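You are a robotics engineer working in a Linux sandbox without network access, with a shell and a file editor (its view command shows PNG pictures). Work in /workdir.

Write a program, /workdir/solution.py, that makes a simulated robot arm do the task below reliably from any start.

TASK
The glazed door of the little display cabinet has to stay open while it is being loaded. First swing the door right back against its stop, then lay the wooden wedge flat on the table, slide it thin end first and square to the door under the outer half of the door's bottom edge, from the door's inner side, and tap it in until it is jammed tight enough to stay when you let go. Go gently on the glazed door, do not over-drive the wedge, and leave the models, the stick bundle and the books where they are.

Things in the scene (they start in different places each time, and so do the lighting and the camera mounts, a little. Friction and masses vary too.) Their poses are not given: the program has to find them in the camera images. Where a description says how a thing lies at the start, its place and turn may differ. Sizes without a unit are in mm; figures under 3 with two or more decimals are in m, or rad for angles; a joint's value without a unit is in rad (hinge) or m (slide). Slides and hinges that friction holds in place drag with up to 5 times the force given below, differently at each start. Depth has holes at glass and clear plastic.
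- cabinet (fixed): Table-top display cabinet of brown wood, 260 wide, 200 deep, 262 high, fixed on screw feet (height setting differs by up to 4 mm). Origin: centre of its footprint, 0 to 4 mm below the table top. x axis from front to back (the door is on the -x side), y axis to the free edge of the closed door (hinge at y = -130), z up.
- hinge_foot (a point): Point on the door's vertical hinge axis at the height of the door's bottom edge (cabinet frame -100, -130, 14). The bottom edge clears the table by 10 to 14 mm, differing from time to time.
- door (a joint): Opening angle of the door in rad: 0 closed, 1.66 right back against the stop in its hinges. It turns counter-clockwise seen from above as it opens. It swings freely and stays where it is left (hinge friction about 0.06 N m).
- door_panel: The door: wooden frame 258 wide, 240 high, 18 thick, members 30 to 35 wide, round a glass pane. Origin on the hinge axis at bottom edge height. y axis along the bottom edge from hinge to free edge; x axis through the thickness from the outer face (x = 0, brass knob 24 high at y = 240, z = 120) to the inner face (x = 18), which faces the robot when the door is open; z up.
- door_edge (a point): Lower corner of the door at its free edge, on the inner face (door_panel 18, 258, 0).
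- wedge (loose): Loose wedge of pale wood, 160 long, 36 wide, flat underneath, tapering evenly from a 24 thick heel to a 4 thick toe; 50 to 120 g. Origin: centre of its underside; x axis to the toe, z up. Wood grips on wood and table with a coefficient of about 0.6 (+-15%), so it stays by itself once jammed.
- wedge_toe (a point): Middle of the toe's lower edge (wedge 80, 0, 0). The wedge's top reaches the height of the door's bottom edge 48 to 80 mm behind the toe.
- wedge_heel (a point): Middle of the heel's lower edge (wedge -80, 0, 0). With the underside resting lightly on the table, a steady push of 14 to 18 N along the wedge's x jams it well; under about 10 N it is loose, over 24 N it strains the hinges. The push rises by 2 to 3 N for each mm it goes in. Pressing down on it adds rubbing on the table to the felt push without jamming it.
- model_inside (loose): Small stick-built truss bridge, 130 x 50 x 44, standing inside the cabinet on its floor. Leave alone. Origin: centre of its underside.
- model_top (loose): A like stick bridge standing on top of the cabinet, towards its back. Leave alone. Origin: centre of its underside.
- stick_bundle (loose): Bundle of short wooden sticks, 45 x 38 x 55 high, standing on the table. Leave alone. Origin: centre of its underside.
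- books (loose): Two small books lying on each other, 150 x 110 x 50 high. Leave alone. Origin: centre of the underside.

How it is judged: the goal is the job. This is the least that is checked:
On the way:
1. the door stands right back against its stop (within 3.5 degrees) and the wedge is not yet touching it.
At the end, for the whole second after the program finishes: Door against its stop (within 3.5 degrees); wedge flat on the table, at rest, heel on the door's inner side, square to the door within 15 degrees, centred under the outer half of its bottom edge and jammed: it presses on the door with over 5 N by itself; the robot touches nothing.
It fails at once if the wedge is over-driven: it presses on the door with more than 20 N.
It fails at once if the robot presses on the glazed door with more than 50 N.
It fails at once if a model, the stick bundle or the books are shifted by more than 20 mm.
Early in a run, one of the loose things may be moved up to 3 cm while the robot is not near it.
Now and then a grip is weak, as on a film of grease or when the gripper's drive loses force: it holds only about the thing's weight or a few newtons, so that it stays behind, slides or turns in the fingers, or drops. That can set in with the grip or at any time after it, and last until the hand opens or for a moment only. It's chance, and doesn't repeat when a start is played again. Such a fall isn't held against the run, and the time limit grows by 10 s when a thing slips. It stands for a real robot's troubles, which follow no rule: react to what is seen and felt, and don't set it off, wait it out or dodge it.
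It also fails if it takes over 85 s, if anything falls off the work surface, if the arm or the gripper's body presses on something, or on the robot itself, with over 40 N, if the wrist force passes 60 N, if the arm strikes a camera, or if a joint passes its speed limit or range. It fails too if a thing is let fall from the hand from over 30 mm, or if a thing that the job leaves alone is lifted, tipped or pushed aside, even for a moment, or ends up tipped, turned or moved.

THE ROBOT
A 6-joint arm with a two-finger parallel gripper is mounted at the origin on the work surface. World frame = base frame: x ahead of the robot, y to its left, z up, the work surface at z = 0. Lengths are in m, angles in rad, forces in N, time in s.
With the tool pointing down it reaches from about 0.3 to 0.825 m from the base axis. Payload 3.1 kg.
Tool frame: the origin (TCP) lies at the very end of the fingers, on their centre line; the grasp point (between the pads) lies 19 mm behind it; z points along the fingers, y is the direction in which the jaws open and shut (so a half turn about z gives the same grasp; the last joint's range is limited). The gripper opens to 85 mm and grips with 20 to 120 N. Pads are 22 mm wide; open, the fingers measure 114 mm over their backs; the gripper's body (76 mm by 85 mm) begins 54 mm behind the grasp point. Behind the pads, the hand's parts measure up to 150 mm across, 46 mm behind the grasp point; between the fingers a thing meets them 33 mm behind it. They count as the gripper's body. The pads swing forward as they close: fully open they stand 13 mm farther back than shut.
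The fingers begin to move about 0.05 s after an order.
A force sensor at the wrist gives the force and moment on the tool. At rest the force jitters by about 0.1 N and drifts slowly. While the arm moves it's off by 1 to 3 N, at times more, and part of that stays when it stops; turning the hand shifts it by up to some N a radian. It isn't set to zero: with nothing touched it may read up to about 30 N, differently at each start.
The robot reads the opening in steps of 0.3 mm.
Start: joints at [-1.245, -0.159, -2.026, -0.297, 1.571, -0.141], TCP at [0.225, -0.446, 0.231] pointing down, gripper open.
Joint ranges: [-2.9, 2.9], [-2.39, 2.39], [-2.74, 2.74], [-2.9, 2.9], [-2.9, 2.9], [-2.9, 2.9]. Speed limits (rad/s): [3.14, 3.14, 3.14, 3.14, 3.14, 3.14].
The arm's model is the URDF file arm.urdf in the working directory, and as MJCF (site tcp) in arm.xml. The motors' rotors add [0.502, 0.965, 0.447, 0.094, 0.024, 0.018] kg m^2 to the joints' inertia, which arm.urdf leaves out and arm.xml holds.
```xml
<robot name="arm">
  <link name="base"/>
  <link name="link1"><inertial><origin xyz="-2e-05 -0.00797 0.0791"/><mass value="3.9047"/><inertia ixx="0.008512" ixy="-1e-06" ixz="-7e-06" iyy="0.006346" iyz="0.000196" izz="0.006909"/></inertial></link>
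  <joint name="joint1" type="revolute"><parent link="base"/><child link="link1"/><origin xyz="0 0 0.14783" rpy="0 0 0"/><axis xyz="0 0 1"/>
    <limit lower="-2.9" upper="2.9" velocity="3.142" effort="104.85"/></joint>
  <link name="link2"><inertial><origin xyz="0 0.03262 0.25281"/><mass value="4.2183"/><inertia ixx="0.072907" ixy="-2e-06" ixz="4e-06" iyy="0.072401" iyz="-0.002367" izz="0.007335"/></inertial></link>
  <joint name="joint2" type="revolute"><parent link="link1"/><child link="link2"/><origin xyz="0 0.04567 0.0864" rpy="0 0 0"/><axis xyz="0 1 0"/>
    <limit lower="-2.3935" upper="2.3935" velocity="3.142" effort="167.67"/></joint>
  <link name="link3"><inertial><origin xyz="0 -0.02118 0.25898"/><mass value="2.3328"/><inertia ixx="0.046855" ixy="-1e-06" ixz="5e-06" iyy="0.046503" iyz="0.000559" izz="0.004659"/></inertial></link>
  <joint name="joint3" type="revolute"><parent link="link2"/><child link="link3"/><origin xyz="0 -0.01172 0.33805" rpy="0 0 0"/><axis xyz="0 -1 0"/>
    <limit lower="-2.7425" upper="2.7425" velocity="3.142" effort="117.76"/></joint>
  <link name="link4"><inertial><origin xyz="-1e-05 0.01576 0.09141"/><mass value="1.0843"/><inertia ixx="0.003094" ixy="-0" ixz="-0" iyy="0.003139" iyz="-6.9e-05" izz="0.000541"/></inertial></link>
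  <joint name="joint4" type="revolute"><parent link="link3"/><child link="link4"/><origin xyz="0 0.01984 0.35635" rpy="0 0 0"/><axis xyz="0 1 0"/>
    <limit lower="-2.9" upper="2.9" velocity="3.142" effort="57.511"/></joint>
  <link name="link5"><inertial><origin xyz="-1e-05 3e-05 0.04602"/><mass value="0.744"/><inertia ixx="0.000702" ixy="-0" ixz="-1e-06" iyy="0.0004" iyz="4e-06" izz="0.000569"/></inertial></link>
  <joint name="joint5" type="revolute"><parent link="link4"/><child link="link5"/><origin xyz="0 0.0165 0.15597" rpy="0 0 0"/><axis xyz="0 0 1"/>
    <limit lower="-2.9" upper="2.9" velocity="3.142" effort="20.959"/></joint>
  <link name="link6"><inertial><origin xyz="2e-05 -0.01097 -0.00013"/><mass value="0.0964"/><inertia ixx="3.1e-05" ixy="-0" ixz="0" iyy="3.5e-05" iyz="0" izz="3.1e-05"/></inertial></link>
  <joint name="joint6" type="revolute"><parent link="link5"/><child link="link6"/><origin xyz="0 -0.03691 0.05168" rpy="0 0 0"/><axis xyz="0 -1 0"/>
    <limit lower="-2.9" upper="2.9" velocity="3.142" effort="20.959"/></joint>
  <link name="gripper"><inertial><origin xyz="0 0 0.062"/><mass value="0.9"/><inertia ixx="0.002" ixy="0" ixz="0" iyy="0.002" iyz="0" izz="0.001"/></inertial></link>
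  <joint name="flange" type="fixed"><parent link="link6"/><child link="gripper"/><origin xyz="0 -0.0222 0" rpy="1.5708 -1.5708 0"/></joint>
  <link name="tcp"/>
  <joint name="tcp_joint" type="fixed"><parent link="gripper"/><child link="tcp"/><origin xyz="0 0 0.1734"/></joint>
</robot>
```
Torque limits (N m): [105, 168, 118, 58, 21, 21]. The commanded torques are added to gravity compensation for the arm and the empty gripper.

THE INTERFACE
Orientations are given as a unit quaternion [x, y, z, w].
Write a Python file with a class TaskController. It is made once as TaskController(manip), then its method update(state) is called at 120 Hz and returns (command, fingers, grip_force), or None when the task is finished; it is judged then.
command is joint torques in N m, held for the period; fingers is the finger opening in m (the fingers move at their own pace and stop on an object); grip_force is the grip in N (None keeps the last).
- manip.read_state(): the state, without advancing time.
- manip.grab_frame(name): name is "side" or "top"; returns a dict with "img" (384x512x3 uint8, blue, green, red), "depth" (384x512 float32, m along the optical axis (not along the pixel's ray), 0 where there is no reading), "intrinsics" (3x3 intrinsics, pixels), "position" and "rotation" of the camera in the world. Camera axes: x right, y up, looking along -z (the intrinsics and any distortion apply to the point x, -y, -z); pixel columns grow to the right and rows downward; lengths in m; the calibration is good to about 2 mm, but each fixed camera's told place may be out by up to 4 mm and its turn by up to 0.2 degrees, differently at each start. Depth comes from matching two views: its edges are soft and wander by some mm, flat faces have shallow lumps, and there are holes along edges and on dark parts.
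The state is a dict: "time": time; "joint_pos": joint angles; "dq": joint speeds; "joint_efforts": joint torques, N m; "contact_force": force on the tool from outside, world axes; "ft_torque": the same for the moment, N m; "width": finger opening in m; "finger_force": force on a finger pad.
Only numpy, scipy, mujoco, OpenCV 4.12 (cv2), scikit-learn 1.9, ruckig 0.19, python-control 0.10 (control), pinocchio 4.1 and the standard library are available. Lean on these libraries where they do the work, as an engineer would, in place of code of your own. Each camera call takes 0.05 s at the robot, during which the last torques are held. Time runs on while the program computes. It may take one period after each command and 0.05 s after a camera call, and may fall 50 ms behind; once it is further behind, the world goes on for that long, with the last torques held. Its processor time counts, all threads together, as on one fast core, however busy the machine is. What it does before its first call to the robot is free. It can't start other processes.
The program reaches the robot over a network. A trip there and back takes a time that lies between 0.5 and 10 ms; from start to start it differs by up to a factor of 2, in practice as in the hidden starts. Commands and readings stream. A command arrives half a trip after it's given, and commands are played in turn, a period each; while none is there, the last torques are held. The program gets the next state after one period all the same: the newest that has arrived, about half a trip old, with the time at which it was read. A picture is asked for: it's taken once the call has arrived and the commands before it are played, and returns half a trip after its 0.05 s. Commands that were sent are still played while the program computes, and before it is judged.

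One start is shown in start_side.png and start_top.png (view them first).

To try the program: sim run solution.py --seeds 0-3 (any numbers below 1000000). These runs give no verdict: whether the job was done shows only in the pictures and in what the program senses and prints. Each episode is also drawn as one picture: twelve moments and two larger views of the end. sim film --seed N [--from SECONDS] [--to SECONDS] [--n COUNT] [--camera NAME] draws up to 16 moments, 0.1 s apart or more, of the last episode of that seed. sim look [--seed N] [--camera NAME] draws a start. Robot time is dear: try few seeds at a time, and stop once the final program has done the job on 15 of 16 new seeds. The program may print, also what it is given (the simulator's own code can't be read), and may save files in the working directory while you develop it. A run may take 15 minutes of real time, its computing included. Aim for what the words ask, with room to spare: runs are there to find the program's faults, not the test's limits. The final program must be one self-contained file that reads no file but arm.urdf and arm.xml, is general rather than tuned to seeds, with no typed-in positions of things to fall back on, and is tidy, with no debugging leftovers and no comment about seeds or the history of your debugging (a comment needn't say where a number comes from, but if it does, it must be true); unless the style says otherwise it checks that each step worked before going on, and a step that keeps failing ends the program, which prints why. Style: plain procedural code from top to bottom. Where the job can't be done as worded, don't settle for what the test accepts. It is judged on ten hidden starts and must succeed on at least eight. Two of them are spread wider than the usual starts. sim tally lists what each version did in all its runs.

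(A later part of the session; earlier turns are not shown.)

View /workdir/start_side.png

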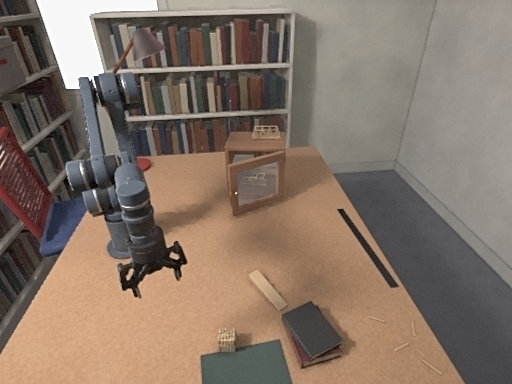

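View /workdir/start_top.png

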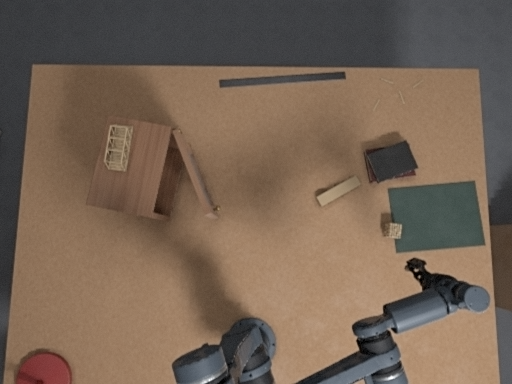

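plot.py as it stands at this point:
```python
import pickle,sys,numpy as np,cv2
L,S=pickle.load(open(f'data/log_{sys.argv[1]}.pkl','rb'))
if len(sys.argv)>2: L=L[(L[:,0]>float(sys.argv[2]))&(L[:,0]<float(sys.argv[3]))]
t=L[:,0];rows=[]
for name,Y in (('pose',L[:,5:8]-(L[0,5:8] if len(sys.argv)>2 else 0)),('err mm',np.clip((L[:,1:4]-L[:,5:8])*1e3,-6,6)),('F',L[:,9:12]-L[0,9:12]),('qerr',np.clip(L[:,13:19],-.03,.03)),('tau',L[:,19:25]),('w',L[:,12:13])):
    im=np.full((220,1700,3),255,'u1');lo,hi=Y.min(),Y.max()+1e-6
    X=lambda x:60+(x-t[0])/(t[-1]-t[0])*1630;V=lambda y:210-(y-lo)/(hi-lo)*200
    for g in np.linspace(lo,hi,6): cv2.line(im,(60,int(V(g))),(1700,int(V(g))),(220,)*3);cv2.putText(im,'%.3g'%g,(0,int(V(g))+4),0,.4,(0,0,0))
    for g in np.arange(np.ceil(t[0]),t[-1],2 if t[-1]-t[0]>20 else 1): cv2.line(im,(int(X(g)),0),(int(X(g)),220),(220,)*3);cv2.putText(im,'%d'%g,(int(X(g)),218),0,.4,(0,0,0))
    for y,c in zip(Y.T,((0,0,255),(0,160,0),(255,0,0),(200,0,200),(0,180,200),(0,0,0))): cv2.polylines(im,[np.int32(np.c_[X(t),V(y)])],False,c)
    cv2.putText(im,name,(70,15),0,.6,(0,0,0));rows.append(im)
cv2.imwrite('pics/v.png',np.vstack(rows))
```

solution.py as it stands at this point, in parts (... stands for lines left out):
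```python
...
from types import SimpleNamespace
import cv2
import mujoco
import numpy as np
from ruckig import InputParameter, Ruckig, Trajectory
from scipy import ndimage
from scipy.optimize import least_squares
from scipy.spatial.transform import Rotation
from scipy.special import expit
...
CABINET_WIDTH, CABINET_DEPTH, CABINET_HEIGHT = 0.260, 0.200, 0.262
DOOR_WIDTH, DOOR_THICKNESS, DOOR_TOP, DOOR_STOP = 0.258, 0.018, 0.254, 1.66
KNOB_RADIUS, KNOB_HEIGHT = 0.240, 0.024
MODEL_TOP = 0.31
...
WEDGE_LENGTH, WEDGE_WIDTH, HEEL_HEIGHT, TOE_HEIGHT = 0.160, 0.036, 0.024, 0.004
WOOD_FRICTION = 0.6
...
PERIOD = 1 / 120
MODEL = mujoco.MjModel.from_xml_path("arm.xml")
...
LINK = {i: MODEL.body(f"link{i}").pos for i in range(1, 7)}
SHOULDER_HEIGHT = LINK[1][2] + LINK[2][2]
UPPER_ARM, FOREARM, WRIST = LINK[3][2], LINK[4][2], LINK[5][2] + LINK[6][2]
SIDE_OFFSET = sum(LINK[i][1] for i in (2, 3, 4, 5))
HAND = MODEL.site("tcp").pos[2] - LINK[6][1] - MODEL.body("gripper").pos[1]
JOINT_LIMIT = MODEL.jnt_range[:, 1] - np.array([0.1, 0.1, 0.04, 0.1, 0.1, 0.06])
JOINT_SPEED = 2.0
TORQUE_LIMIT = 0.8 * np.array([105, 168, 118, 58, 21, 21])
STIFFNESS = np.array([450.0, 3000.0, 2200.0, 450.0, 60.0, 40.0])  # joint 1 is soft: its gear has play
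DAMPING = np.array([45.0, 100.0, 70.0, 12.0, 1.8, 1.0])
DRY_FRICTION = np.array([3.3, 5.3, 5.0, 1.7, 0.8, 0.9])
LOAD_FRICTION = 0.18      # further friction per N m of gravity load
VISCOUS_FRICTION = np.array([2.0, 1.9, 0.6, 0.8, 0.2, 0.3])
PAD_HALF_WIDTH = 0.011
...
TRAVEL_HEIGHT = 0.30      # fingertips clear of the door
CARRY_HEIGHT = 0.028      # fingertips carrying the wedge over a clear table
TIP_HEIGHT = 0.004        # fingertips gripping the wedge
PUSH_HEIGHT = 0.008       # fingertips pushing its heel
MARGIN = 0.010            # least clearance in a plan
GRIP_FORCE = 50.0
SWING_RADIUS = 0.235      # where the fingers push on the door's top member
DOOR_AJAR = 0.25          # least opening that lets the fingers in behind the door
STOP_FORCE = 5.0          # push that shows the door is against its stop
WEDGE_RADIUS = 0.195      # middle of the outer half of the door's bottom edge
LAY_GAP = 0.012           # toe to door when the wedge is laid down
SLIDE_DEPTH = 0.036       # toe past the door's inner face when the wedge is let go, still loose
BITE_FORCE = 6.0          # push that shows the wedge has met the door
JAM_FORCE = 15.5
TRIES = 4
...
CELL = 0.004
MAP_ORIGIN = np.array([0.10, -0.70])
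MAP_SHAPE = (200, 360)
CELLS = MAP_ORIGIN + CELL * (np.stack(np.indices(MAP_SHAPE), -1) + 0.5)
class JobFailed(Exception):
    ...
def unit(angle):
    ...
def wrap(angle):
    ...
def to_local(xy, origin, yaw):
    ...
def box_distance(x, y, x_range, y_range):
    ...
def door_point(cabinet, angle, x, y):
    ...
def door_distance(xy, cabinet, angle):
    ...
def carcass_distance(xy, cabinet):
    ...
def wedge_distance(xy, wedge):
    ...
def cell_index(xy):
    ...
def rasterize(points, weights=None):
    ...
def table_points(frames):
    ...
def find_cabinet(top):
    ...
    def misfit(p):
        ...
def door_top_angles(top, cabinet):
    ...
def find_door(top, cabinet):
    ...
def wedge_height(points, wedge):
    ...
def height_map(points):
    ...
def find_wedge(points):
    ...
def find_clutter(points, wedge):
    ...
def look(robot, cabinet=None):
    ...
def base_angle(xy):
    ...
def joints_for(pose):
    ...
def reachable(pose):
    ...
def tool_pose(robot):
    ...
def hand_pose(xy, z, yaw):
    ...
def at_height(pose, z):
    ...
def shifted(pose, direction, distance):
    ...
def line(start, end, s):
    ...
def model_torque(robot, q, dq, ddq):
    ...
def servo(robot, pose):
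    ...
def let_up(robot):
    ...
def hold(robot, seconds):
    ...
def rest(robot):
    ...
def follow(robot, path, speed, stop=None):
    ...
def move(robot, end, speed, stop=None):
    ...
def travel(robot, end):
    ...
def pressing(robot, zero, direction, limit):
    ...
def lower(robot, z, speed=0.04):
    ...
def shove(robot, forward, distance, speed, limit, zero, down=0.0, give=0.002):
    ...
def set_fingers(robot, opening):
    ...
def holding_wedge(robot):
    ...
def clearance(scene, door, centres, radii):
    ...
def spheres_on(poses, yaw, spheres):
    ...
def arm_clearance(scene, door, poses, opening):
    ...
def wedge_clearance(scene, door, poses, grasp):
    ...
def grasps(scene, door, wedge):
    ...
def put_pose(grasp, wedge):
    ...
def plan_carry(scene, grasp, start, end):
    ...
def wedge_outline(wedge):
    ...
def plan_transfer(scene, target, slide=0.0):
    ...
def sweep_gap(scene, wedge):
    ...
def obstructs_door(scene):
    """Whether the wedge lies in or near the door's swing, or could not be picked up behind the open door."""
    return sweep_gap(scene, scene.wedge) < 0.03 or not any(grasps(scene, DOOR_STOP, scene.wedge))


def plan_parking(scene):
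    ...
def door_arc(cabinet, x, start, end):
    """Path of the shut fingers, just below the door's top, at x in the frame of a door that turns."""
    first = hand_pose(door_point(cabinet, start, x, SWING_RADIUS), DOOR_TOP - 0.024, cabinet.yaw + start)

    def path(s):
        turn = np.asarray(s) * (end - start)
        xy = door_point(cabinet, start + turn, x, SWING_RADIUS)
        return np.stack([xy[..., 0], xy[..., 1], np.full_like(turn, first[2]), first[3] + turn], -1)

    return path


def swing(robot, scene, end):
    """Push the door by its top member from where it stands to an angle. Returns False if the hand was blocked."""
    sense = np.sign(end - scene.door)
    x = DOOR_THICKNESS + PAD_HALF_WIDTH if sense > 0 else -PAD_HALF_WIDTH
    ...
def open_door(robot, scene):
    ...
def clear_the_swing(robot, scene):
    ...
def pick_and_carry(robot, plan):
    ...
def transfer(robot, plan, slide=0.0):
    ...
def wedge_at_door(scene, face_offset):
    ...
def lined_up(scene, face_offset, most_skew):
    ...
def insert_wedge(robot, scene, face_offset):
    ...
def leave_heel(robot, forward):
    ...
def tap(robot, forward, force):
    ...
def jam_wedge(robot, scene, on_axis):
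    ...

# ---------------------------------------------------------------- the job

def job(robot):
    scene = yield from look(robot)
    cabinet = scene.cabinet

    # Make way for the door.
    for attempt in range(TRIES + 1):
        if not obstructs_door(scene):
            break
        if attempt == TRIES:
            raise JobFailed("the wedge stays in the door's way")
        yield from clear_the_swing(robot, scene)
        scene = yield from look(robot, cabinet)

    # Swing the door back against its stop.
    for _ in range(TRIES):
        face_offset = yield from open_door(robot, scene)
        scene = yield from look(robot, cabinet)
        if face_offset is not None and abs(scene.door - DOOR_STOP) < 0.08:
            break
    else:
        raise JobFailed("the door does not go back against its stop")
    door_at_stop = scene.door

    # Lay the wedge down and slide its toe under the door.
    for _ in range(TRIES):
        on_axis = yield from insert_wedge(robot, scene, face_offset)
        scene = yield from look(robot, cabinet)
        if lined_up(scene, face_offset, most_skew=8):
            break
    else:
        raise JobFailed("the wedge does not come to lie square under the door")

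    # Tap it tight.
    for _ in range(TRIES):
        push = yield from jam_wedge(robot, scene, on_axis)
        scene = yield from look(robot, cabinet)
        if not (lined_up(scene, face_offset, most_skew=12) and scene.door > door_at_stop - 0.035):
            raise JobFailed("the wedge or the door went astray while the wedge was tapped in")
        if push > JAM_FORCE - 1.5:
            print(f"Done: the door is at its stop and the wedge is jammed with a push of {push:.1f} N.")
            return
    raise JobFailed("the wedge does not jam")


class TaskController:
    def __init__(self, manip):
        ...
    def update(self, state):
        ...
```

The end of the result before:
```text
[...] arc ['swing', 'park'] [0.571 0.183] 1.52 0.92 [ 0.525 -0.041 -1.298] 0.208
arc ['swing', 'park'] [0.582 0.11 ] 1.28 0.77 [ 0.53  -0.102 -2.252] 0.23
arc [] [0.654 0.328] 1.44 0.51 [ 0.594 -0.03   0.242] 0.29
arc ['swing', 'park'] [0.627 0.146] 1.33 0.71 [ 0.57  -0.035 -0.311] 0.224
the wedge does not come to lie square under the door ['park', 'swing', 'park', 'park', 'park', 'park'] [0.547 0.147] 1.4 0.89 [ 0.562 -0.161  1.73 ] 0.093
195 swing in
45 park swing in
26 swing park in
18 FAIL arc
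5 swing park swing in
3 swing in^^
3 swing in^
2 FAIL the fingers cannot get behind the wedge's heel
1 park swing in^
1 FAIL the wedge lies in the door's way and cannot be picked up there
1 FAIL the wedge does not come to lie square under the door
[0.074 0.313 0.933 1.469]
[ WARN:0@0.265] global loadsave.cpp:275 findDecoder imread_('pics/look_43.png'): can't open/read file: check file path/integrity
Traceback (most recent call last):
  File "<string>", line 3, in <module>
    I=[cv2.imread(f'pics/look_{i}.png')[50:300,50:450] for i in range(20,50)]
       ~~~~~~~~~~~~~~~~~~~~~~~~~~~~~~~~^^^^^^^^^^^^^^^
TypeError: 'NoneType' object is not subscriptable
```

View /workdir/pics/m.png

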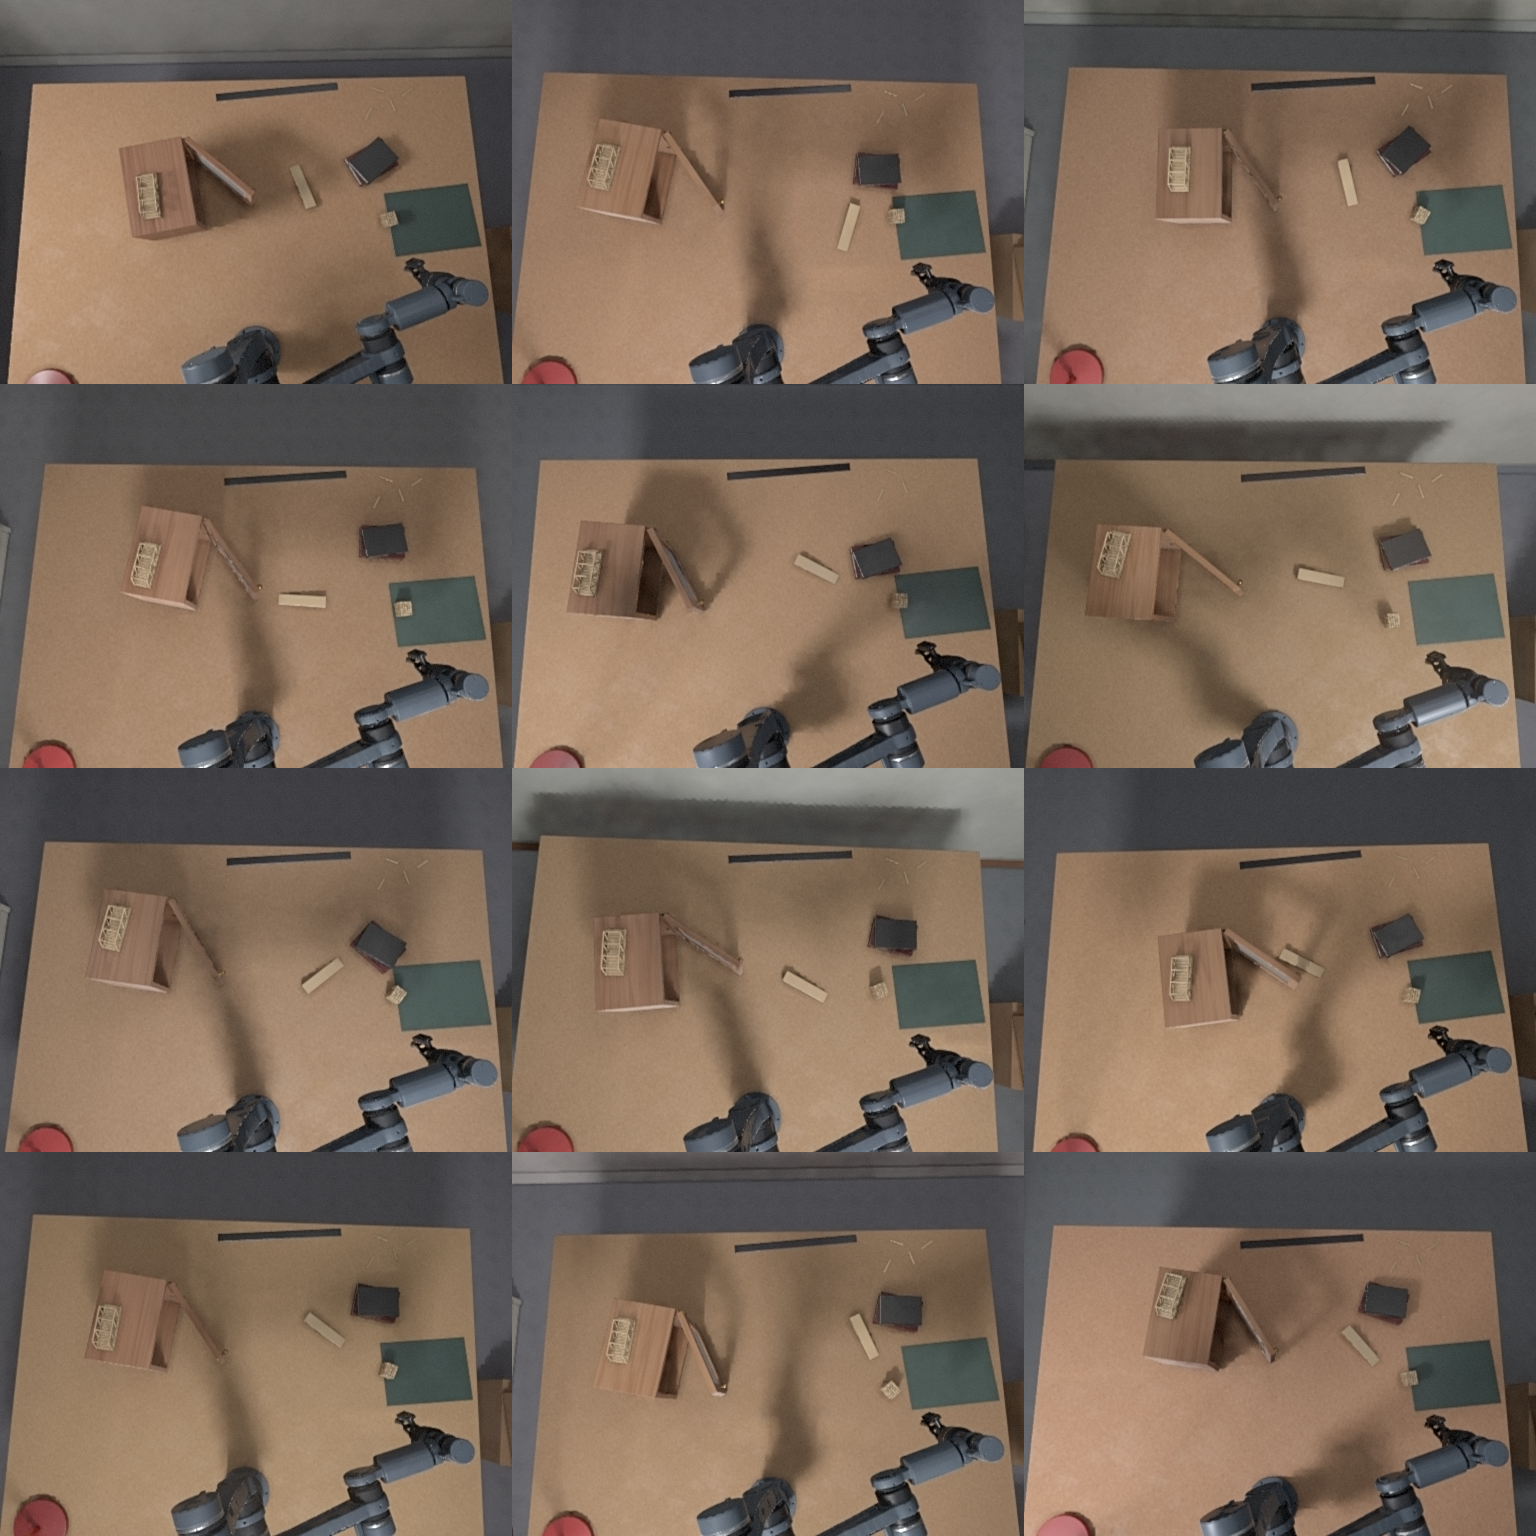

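```bash
cd /workdir; python3 - <<'E'
s=open('solution.py').read()
def rep(a,b,n=1):
    global s
    assert s.count(a)==n,a
    s=s.replace(a,b)
i=s.index("    first = hand_pose(door_point(cabinet, start");j=s.index("    return path\n")
s=s[:i]+'''    half = (start + end) / 2
    middle = hand_pose(door_point(cabinet, half, x, SWING_RADIUS), DOOR_TOP - 0.024, cabinet.yaw + half)

    def path(s):
        turn = (np.asarray(s) - 0.5) * (end - start)
        xy = door_point(cabinet, half + turn, x, SWING_RADIUS)
        return np.stack([xy[..., 0], xy[..., 1], np.full_like(turn, middle[2]), middle[3] + turn], -1)

'''+s[j:]
open('solution.py','w').write(s)
E
export OMP_NUM_THREADS=1; python3 t5.py 1.5 400 > b.txt & sim look --seed 43 --camera top;  wait; cat b.txt
python3 -c "
import cv2,numpy as np
I=[cv2.imread(f'pics/look_{i}.png') for i in range(20,50)]
I=[np.zeros((250,400,3),'u1') if i is None else i[50:300,50:450] for i in I]
cv2.imwrite('pics/m.png',np.vstack([np.hstack(I[k*5:k*5+5]) for k in range(6)]))"
```

View /workdir/pics/m.png

```text
picture: /workdir/pics/look_43.png
the fingers cannot get behind the wedge's heel ['park', 'swing', 'in^^'] [0.538 0.175] 1.3 0.6 [ 0.468 -0.087 -2.329] 0.266
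the fingers cannot get behind the wedge's heel ['swing', 'in^'] [0.536 0.226] 1.32 0.61 [ 0.41  -0.097 -2.984] 0.273
the fingers cannot get behind the wedge's heel ['swing', 'in^^'] [0.539 0.208] 1.33 0.68 [ 0.541 -0.348 -1.873] 0.023
the wedge lies in the door's way and cannot be picked up there [] [0.582 0.114] 1.61 0.61 [ 0.531 -0.063 -0.374] 0.19
the wedge does not come to lie square under the door ['park', 'swing', 'park', 'park', 'park', 'park'] [0.547 0.147] 1.4 0.89 [ 0.562 -0.161  1.73 ] 0.093
the fingers cannot get behind the wedge's heel ['park', 'swing', 'in^^'] [0.544 0.11 ] 1.28 0.53 [ 0.443 -0.211 -1.668] 0.095
275 swing in
60 park swing in
35 swing park in
11 swing park swing in
7 swing in^^
4 swing in^
4 FAIL the fingers cannot get behind the wedge's heel
1 park swing in^
1 FAIL the wedge lies in the door's way and cannot be picked up there
1 swing park swing in^
1 FAIL the wedge does not come to lie square under the door
[0.043 0.205 0.59  0.768]
[ WARN:0@0.146] global loadsave.cpp:275 findDecoder imread_('pics/look_44.png'): can't open/read file: check file path/integrity
[ WARN:0@0.146] global loadsave.cpp:275 findDecoder imread_('pics/look_45.png'): can't open/read file: check file path/integrity
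[ WARN:0@0.146] global loadsave.cpp:275 findDecoder imread_('pics/look_46.png'): can't open/read file: check file path/integrity
[ WARN:0@0.146] global loadsave.cpp:275 findDecoder imread_('pics/look_47.png'): can't open/read file: check file path/integrity
[ WARN:0@0.147] global loadsave.cpp:275 findDecoder imread_('pics/look_48.png'): can't open/read file: check file path/integrity
[ WARN:0@0.147] global loadsave.cpp:275 findDecoder imread_('pics/look_49.png'): can't open/read file: check file path/integrity
```

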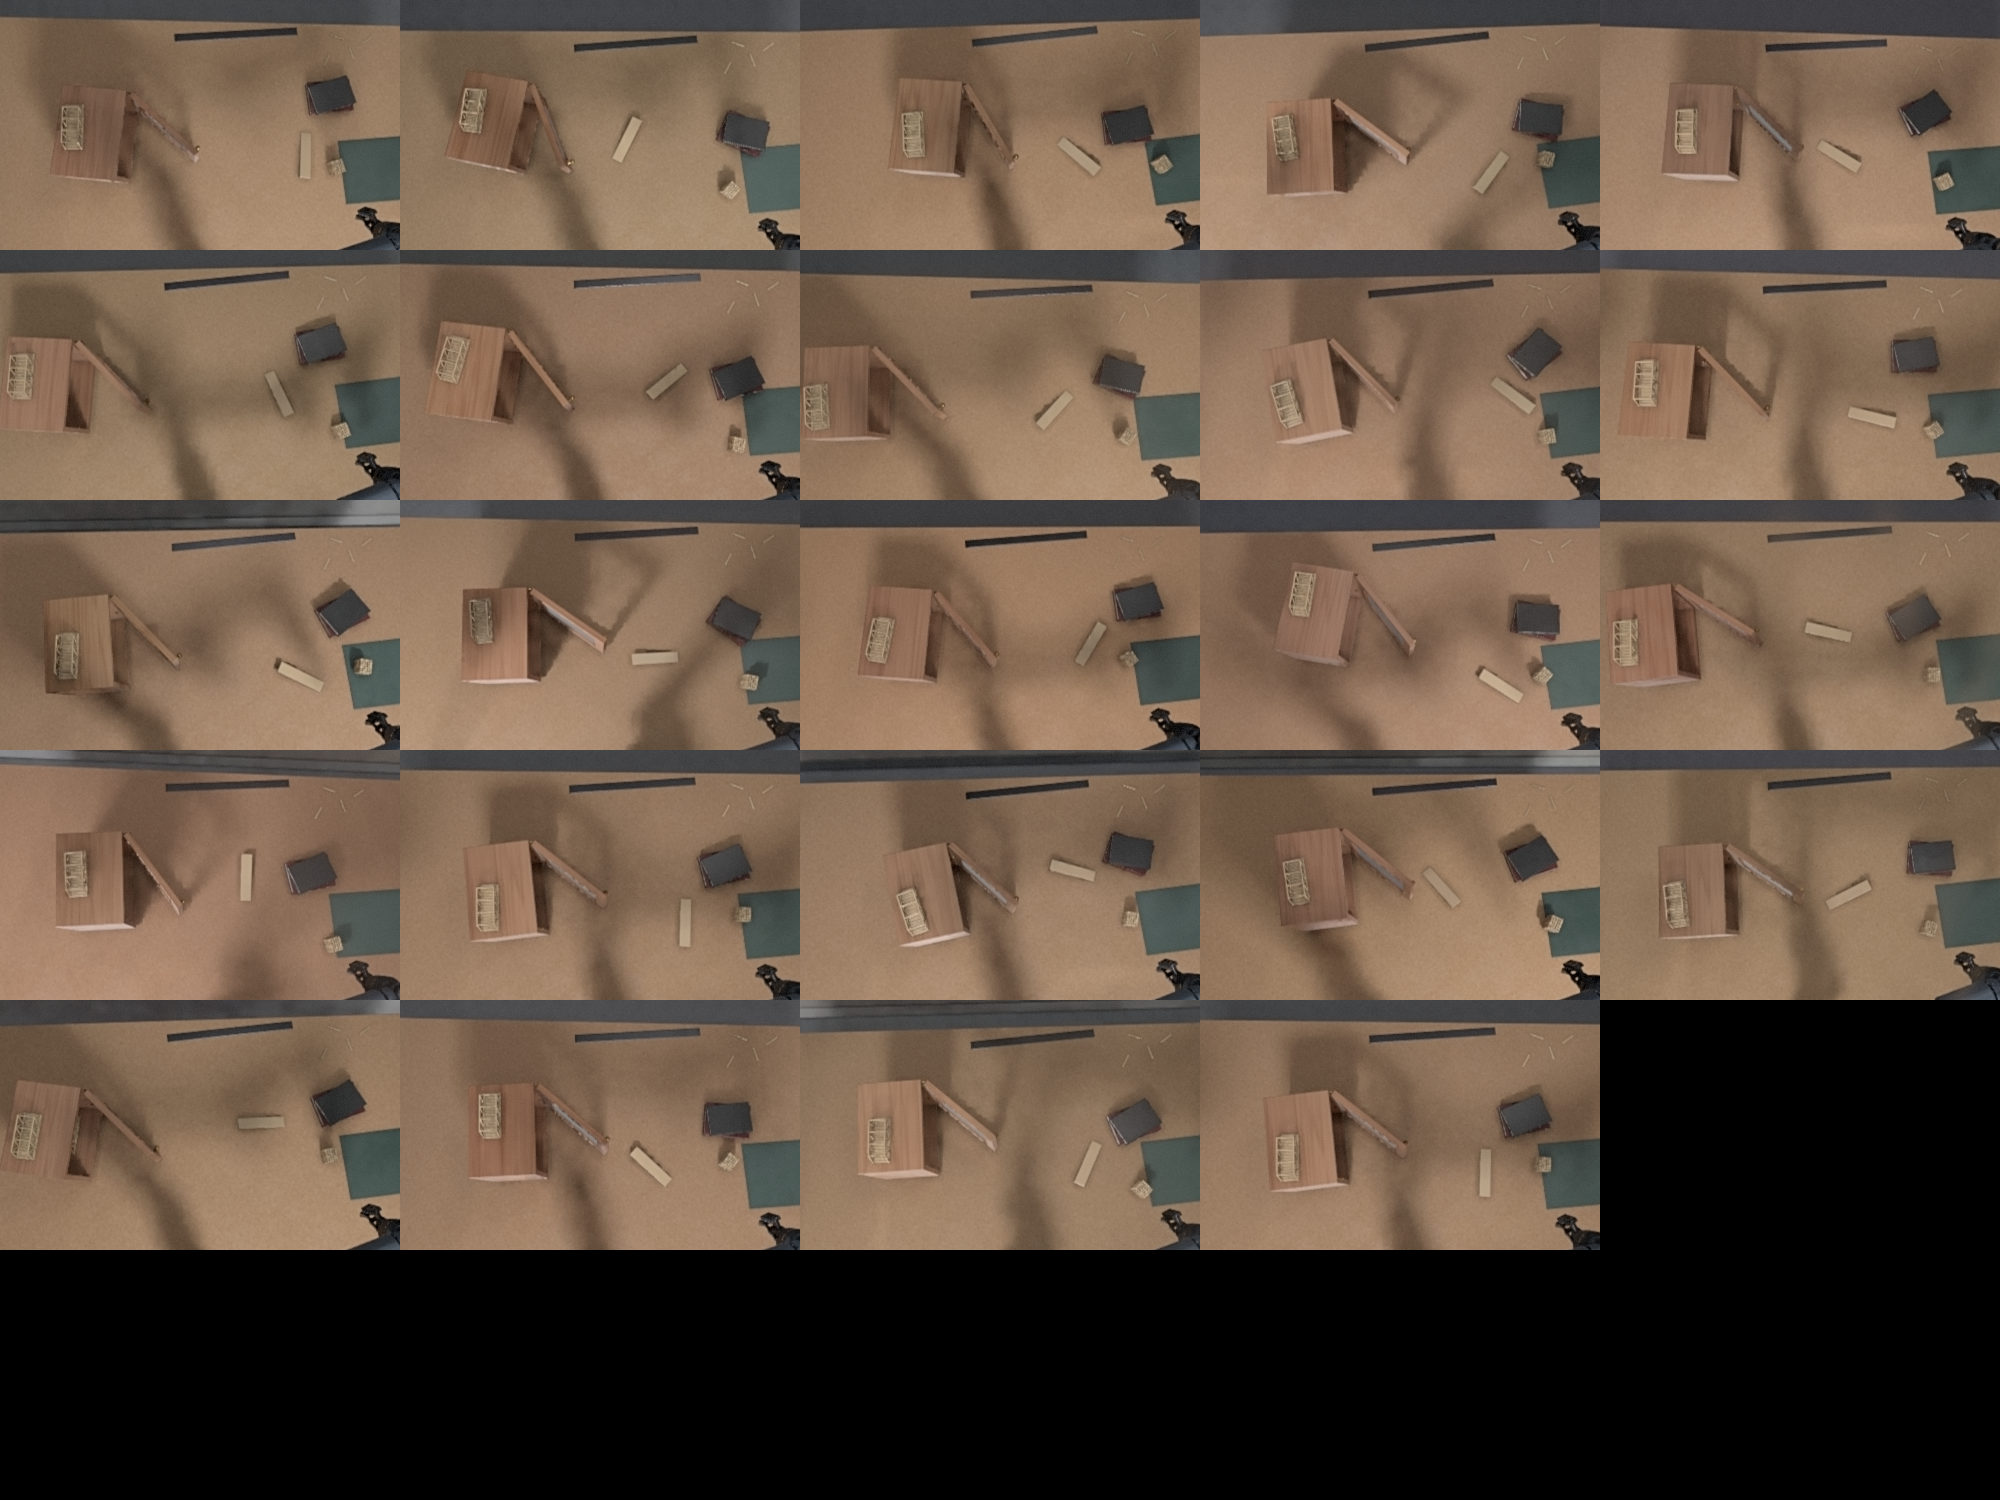

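```bash
cd /workdir; python3 - <<'E'
s=open('solution.py').read()
def rep(a,b,n=1):
    global s
    assert s.count(a)==n,a
    s=s.replace(a,b)
i=s.index("    # Make way for the door.");j=s.index("    door_at_stop = scene.door")
s=s[:i]+'''    # Swing the door back against its stop, after moving the wedge if it lies in the way.
    for _ in range(2 * TRIES):
        face_offset = None
        if obstructs_door(scene):
            yield from clear_the_swing(robot, scene)
        else:
            face_offset = yield from open_door(robot, scene)
        scene = yield from look(robot, cabinet)
        stopped = face_offset is not None and abs(scene.door - DOOR_STOP) < 0.08
        if stopped and any(grasps(scene, scene.door, scene.wedge)):
            break
    else:
        raise JobFailed("the wedge stays in the way" if obstructs_door(scene) else "the door does not reach its stop")
'''+s[j:]
rep("scene.wedge) < 0.03 or","scene.wedge) < 0.035 or")
open('solution.py','w').write(s)
E
cat > f1.py <<'E'

_lu=lined_up;_n=[0]
def lined_up(*a,**k):
    _n[0]+=1
    return _n[0]>1 and _lu(*a,**k)
E
cat > f2.py <<'E'

_sv=servo;_c=[0]
def servo(robot,pose):
    t,o,g=_sv(robot,pose)
    if holding_wedge(robot) and o==0 and pose[2]>.02 and pose[2]<.1 or 0<_c[0]-130<40: _c[0]+=1
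    return t,(.05 if 0<_c[0]-130<40 else o),g
E
cat solution.py devtail.py > dev.py; cat dev.py f1.py > dev1.py; cat dev.py f2.py > dev2.py
sim run dev1.py --seeds 20-20; sim run dev2.py --seeds 28-28; sim run dev.py --seeds 38-38
```

```text
seed 20: ran (57.58 s, 0.19 s of it while the program computed)
  peaks (forces smoothed over 0.04 s; joint_speed as a share of its limit): {'wrist_N': 16.4, 'joint_speed': 0.57}
  printed:
      0.0-  1.3 look hinge [0.6908 0.1664] yaw 1.559 door 0.718 wedge [ 0.4782 -0.2084 -1.4365] rel [-0.2185  0.6552 -1.5139] 
      1.3-  7.2 swing True 
      1.3- 10.4 open_door -0.006200865500049238 
     10.4- 13.1 look hinge [0.6908 0.1664] yaw 1.559 door 1.675 wedge [ 0.4772 -0.2312 -1.4344] rel [-0.221   0.6803 -1.5118] 
     13.1- 23.4 transfer True off -0.035 open 0.068 n 2 z 0.028 
     23.4- 26.5 look hinge [0.6908 0.1664] yaw 1.559 door 1.676 wedge [ 0.6513 -0.0319  0.0775] rel [0.0433 0.1946 0.0001] 
     26.5- 38.4 transfer True off -0.035 open 0.068 n 3 z 0.028 
     38.4- 41.3 look hinge [0.6908 0.1664] yaw 1.559 door 1.673 wedge [ 0.65   -0.0321  0.0854] rel [0.0419 0.1944 0.008 ] 
     47.4- 50.1 tap 10.692892309409038 [ 0.5739 -0.0387  0.0068  0.0761]
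     50.1- 53.0 tap 15.444780646367983 [ 0.5743 -0.0388  0.0067  0.0792]
     41.3- 53.3 jam_wedge 15.444780646367983 
     53.3- 56.3 look hinge [0.6908 0.1664] yaw 1.559 door 1.672 wedge [ 0.6705 -0.0321  0.082 ] rel [0.0623 0.1962 0.0046] 
    Done: the door is at its stop and the wedge is jammed with a push of 15.4 N.
    log 691_166
seed 20 drawn, picture: /workdir/pics/film_19_20.png
1 run
seed 28: ran (66.73 s, 0.06 s of it while the program computed)
  peaks (forces smoothed over 0.04 s; joint_speed as a share of its limit): {'wrist_N': 14.92, 'joint_speed': 0.64}
  printed:
      0.0-  1.2 look hinge [0.6707 0.2201] yaw 1.396 door 0.579 wedge [ 0.5456 -0.0648  2.6814] rel [-0.1568  0.2078  2.7666] 
      1.2-  8.6 transfer False off -0.048 open 0.068 n 2 z 0.028 
      8.6- 12.2 look hinge [0.6707 0.2201] yaw 1.396 door 0.581 wedge [ 0.5439 -0.0516  1.3691] rel [-0.0758  0.1268  1.4543] 
     12.2- 21.0 transfer True off -0.035 open 0.068 n 2 z 0.028 
     21.0- 23.9 look hinge [0.6707 0.2201] yaw 1.396 door 0.577 wedge [ 0.4822 -0.0861 -0.0843] rel [-0.0637  0.3211  0.0008] 
     23.9- 30.2 swing True 
     23.9- 32.7 open_door 0.0016955792821975353 
     32.7- 35.4 look hinge [0.6707 0.2201] yaw 1.396 door 1.622 wedge [ 0.4821 -0.0861 -0.0847] rel [-0.0638  0.3211  0.0005] 
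     35.4- 45.7 transfer True off -0.035 open 0.068 n 2 z 0.028 
     45.7- 48.7 look hinge [0.6707 0.2201] yaw 1.396 door 1.623 wedge [ 0.5916  0.0353 -0.0926] rel [ 0.035   0.1913 -0.0075] 
     56.3- 59.1 tap 11.041522046366945 [ 0.5358  0.0371  0.0068 -0.0845]
     59.1- 62.0 tap 15.654156352114155 [ 0.5362  0.0377  0.0067 -0.0833]
     48.7- 62.4 jam_wedge 15.654156352114155 
     62.4- 65.4 look hinge [0.6707 0.2201] yaw 1.396 door 1.625 wedge [ 0.6297  0.0369 -0.0665] rel [0.0728 0.186  0.0187] 
    Done: the door is at its stop and the wedge is jammed with a push of 15.7 N.
    log 671_220
seed 28 drawn, picture: /workdir/pics/film_20_28.png
1 run
seed 38: ran (42.86 s)
  peaks (forces smoothed over 0.04 s; joint_speed as a share of its limit): {'wrist_N': 17.19, 'joint_speed': 0.63}
  printed:
      0.0-  1.2 look hinge [0.6205 0.2216] yaw 1.625 door 0.908 wedge [ 0.4491 -0.1663 -1.4629] rel [-0.2098  0.6491 -1.6062] 
      1.2-  6.6 swing True 
      1.2-  9.2 open_door 0.001672619734706119 
      9.2- 11.8 look hinge [0.6205 0.2216] yaw 1.625 door 1.639 wedge [ 0.4751 -0.1754 -1.485 ] rel [-0.1872  0.6389 -1.6283] 
     11.8- 22.3 transfer True off -0.035 open 0.068 n 2 z 0.028 
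     22.3- 25.3 look hinge [0.6205 0.2216] yaw 1.625 door 1.635 wedge [0.5866 0.0216 0.1613] rel [0.0359 0.1923 0.0181] 
     32.6- 35.3 tap 10.74908514872103 [0.5286 0.0113 0.0064 0.1423]
     35.3- 38.2 tap 15.496101864194703 [0.5294 0.0111 0.0067 0.1458]
     25.3- 38.5 jam_wedge 15.496101864194703 
     38.5- 41.6 look hinge [0.6205 0.2216] yaw 1.625 door 1.633 wedge [0.6229 0.027  0.1513] rel [0.0727 0.1929 0.0081] 
    Done: the door is at its stop and the wedge is jammed with a push of 15.5 N.
    log 620_222
seed 38 drawn, picture: /workdir/pics/film_21_38.png
1 run
```

View /workdir/pics/film_20_28.png

```bash
cd /workdir; ls -la pics/look_2[0-8].png; sim tally; python3 plot.py 620_222
```

View /workdir/pics/v.png

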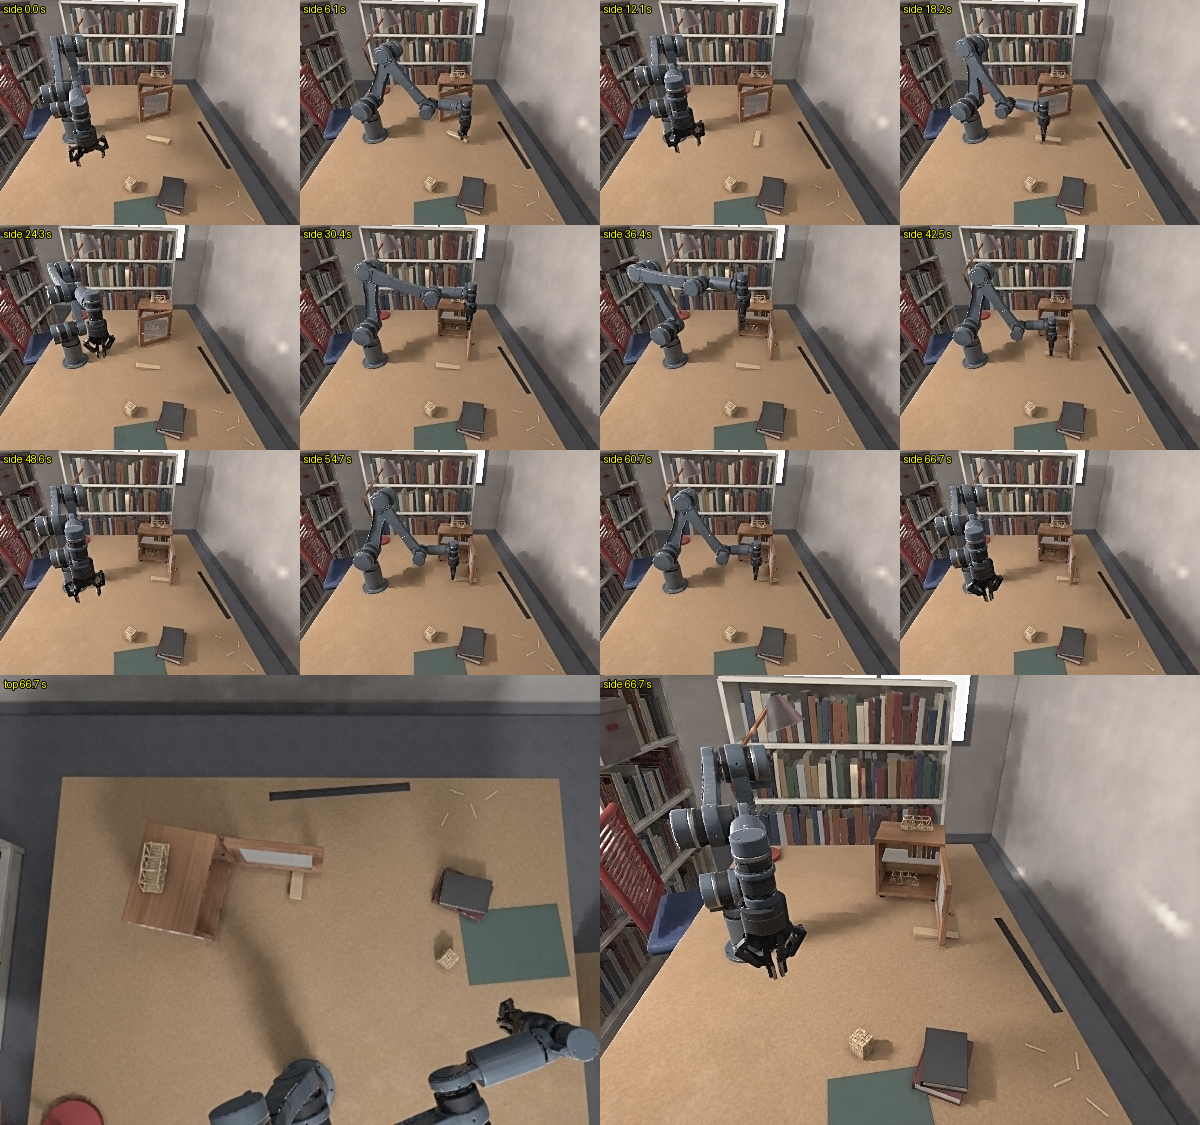

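```text
-rw-r--r-- 1 agent agent 240931 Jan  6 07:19 pics/look_20.png
-rw-r--r-- 1 agent agent 239519 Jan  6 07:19 pics/look_21.png
-rw-r--r-- 1 agent agent 240232 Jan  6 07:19 pics/look_22.png
-rw-r--r-- 1 agent agent 240331 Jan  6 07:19 pics/look_23.png
-rw-r--r-- 1 agent agent 238302 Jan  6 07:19 pics/look_24.png
-rw-r--r-- 1 agent agent 240504 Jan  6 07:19 pics/look_25.png
-rw-r--r-- 1 agent agent 242937 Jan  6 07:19 pics/look_26.png
-rw-r--r-- 1 agent agent 238499 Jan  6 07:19 pics/look_27.png
-rw-r--r-- 1 agent agent 239694 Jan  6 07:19 pics/look_28.png
version 1, grab.py: 12 runs, on seeds 0-11; peak wrist force 4 N, highest fall 0 mm, largest shift of a thing to be left alone 0 mm
version 2, dev.py: 1 runs, on seeds 0; peak wrist force 28 N, highest fall 0 mm, largest shift of a thing to be left alone 0 mm
version 3, exp.py: 1 runs, on seeds 0; peak wrist force 9 N, highest fall 0 mm, largest shift of a thing to be left alone 0 mm
version 4, dev.py: 1 runs, on seeds 9; peak wrist force 23 N, highest fall 0 mm, largest shift of a thing to be left alone 0 mm
version 5, dev.py: 2 runs, on seeds 2-3; peak wrist force 16 N, highest fall 0 mm, largest shift of a thing to be left alone 0 mm
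version 6, dev.py: 1 runs, on seeds 11; peak wrist force 24 N, highest fall 0 mm, largest shift of a thing to be left alone 0 mm
version 7, dev1.py: 1 runs, on seeds 20; peak wrist force 16 N, highest fall 0 mm, largest shift of a thing to be left alone 0 mm
version 8, dev2.py: 1 runs, on seeds 28; peak wrist force 15 N, highest fall 10 mm, largest shift of a thing to be left alone 0 mm
version 9, dev.py: 1 runs, on seeds 38; peak wrist force 17 N, highest fall 0 mm, largest shift of a thing to be left alone 0 mm
The program as it stands hasn't run.
```

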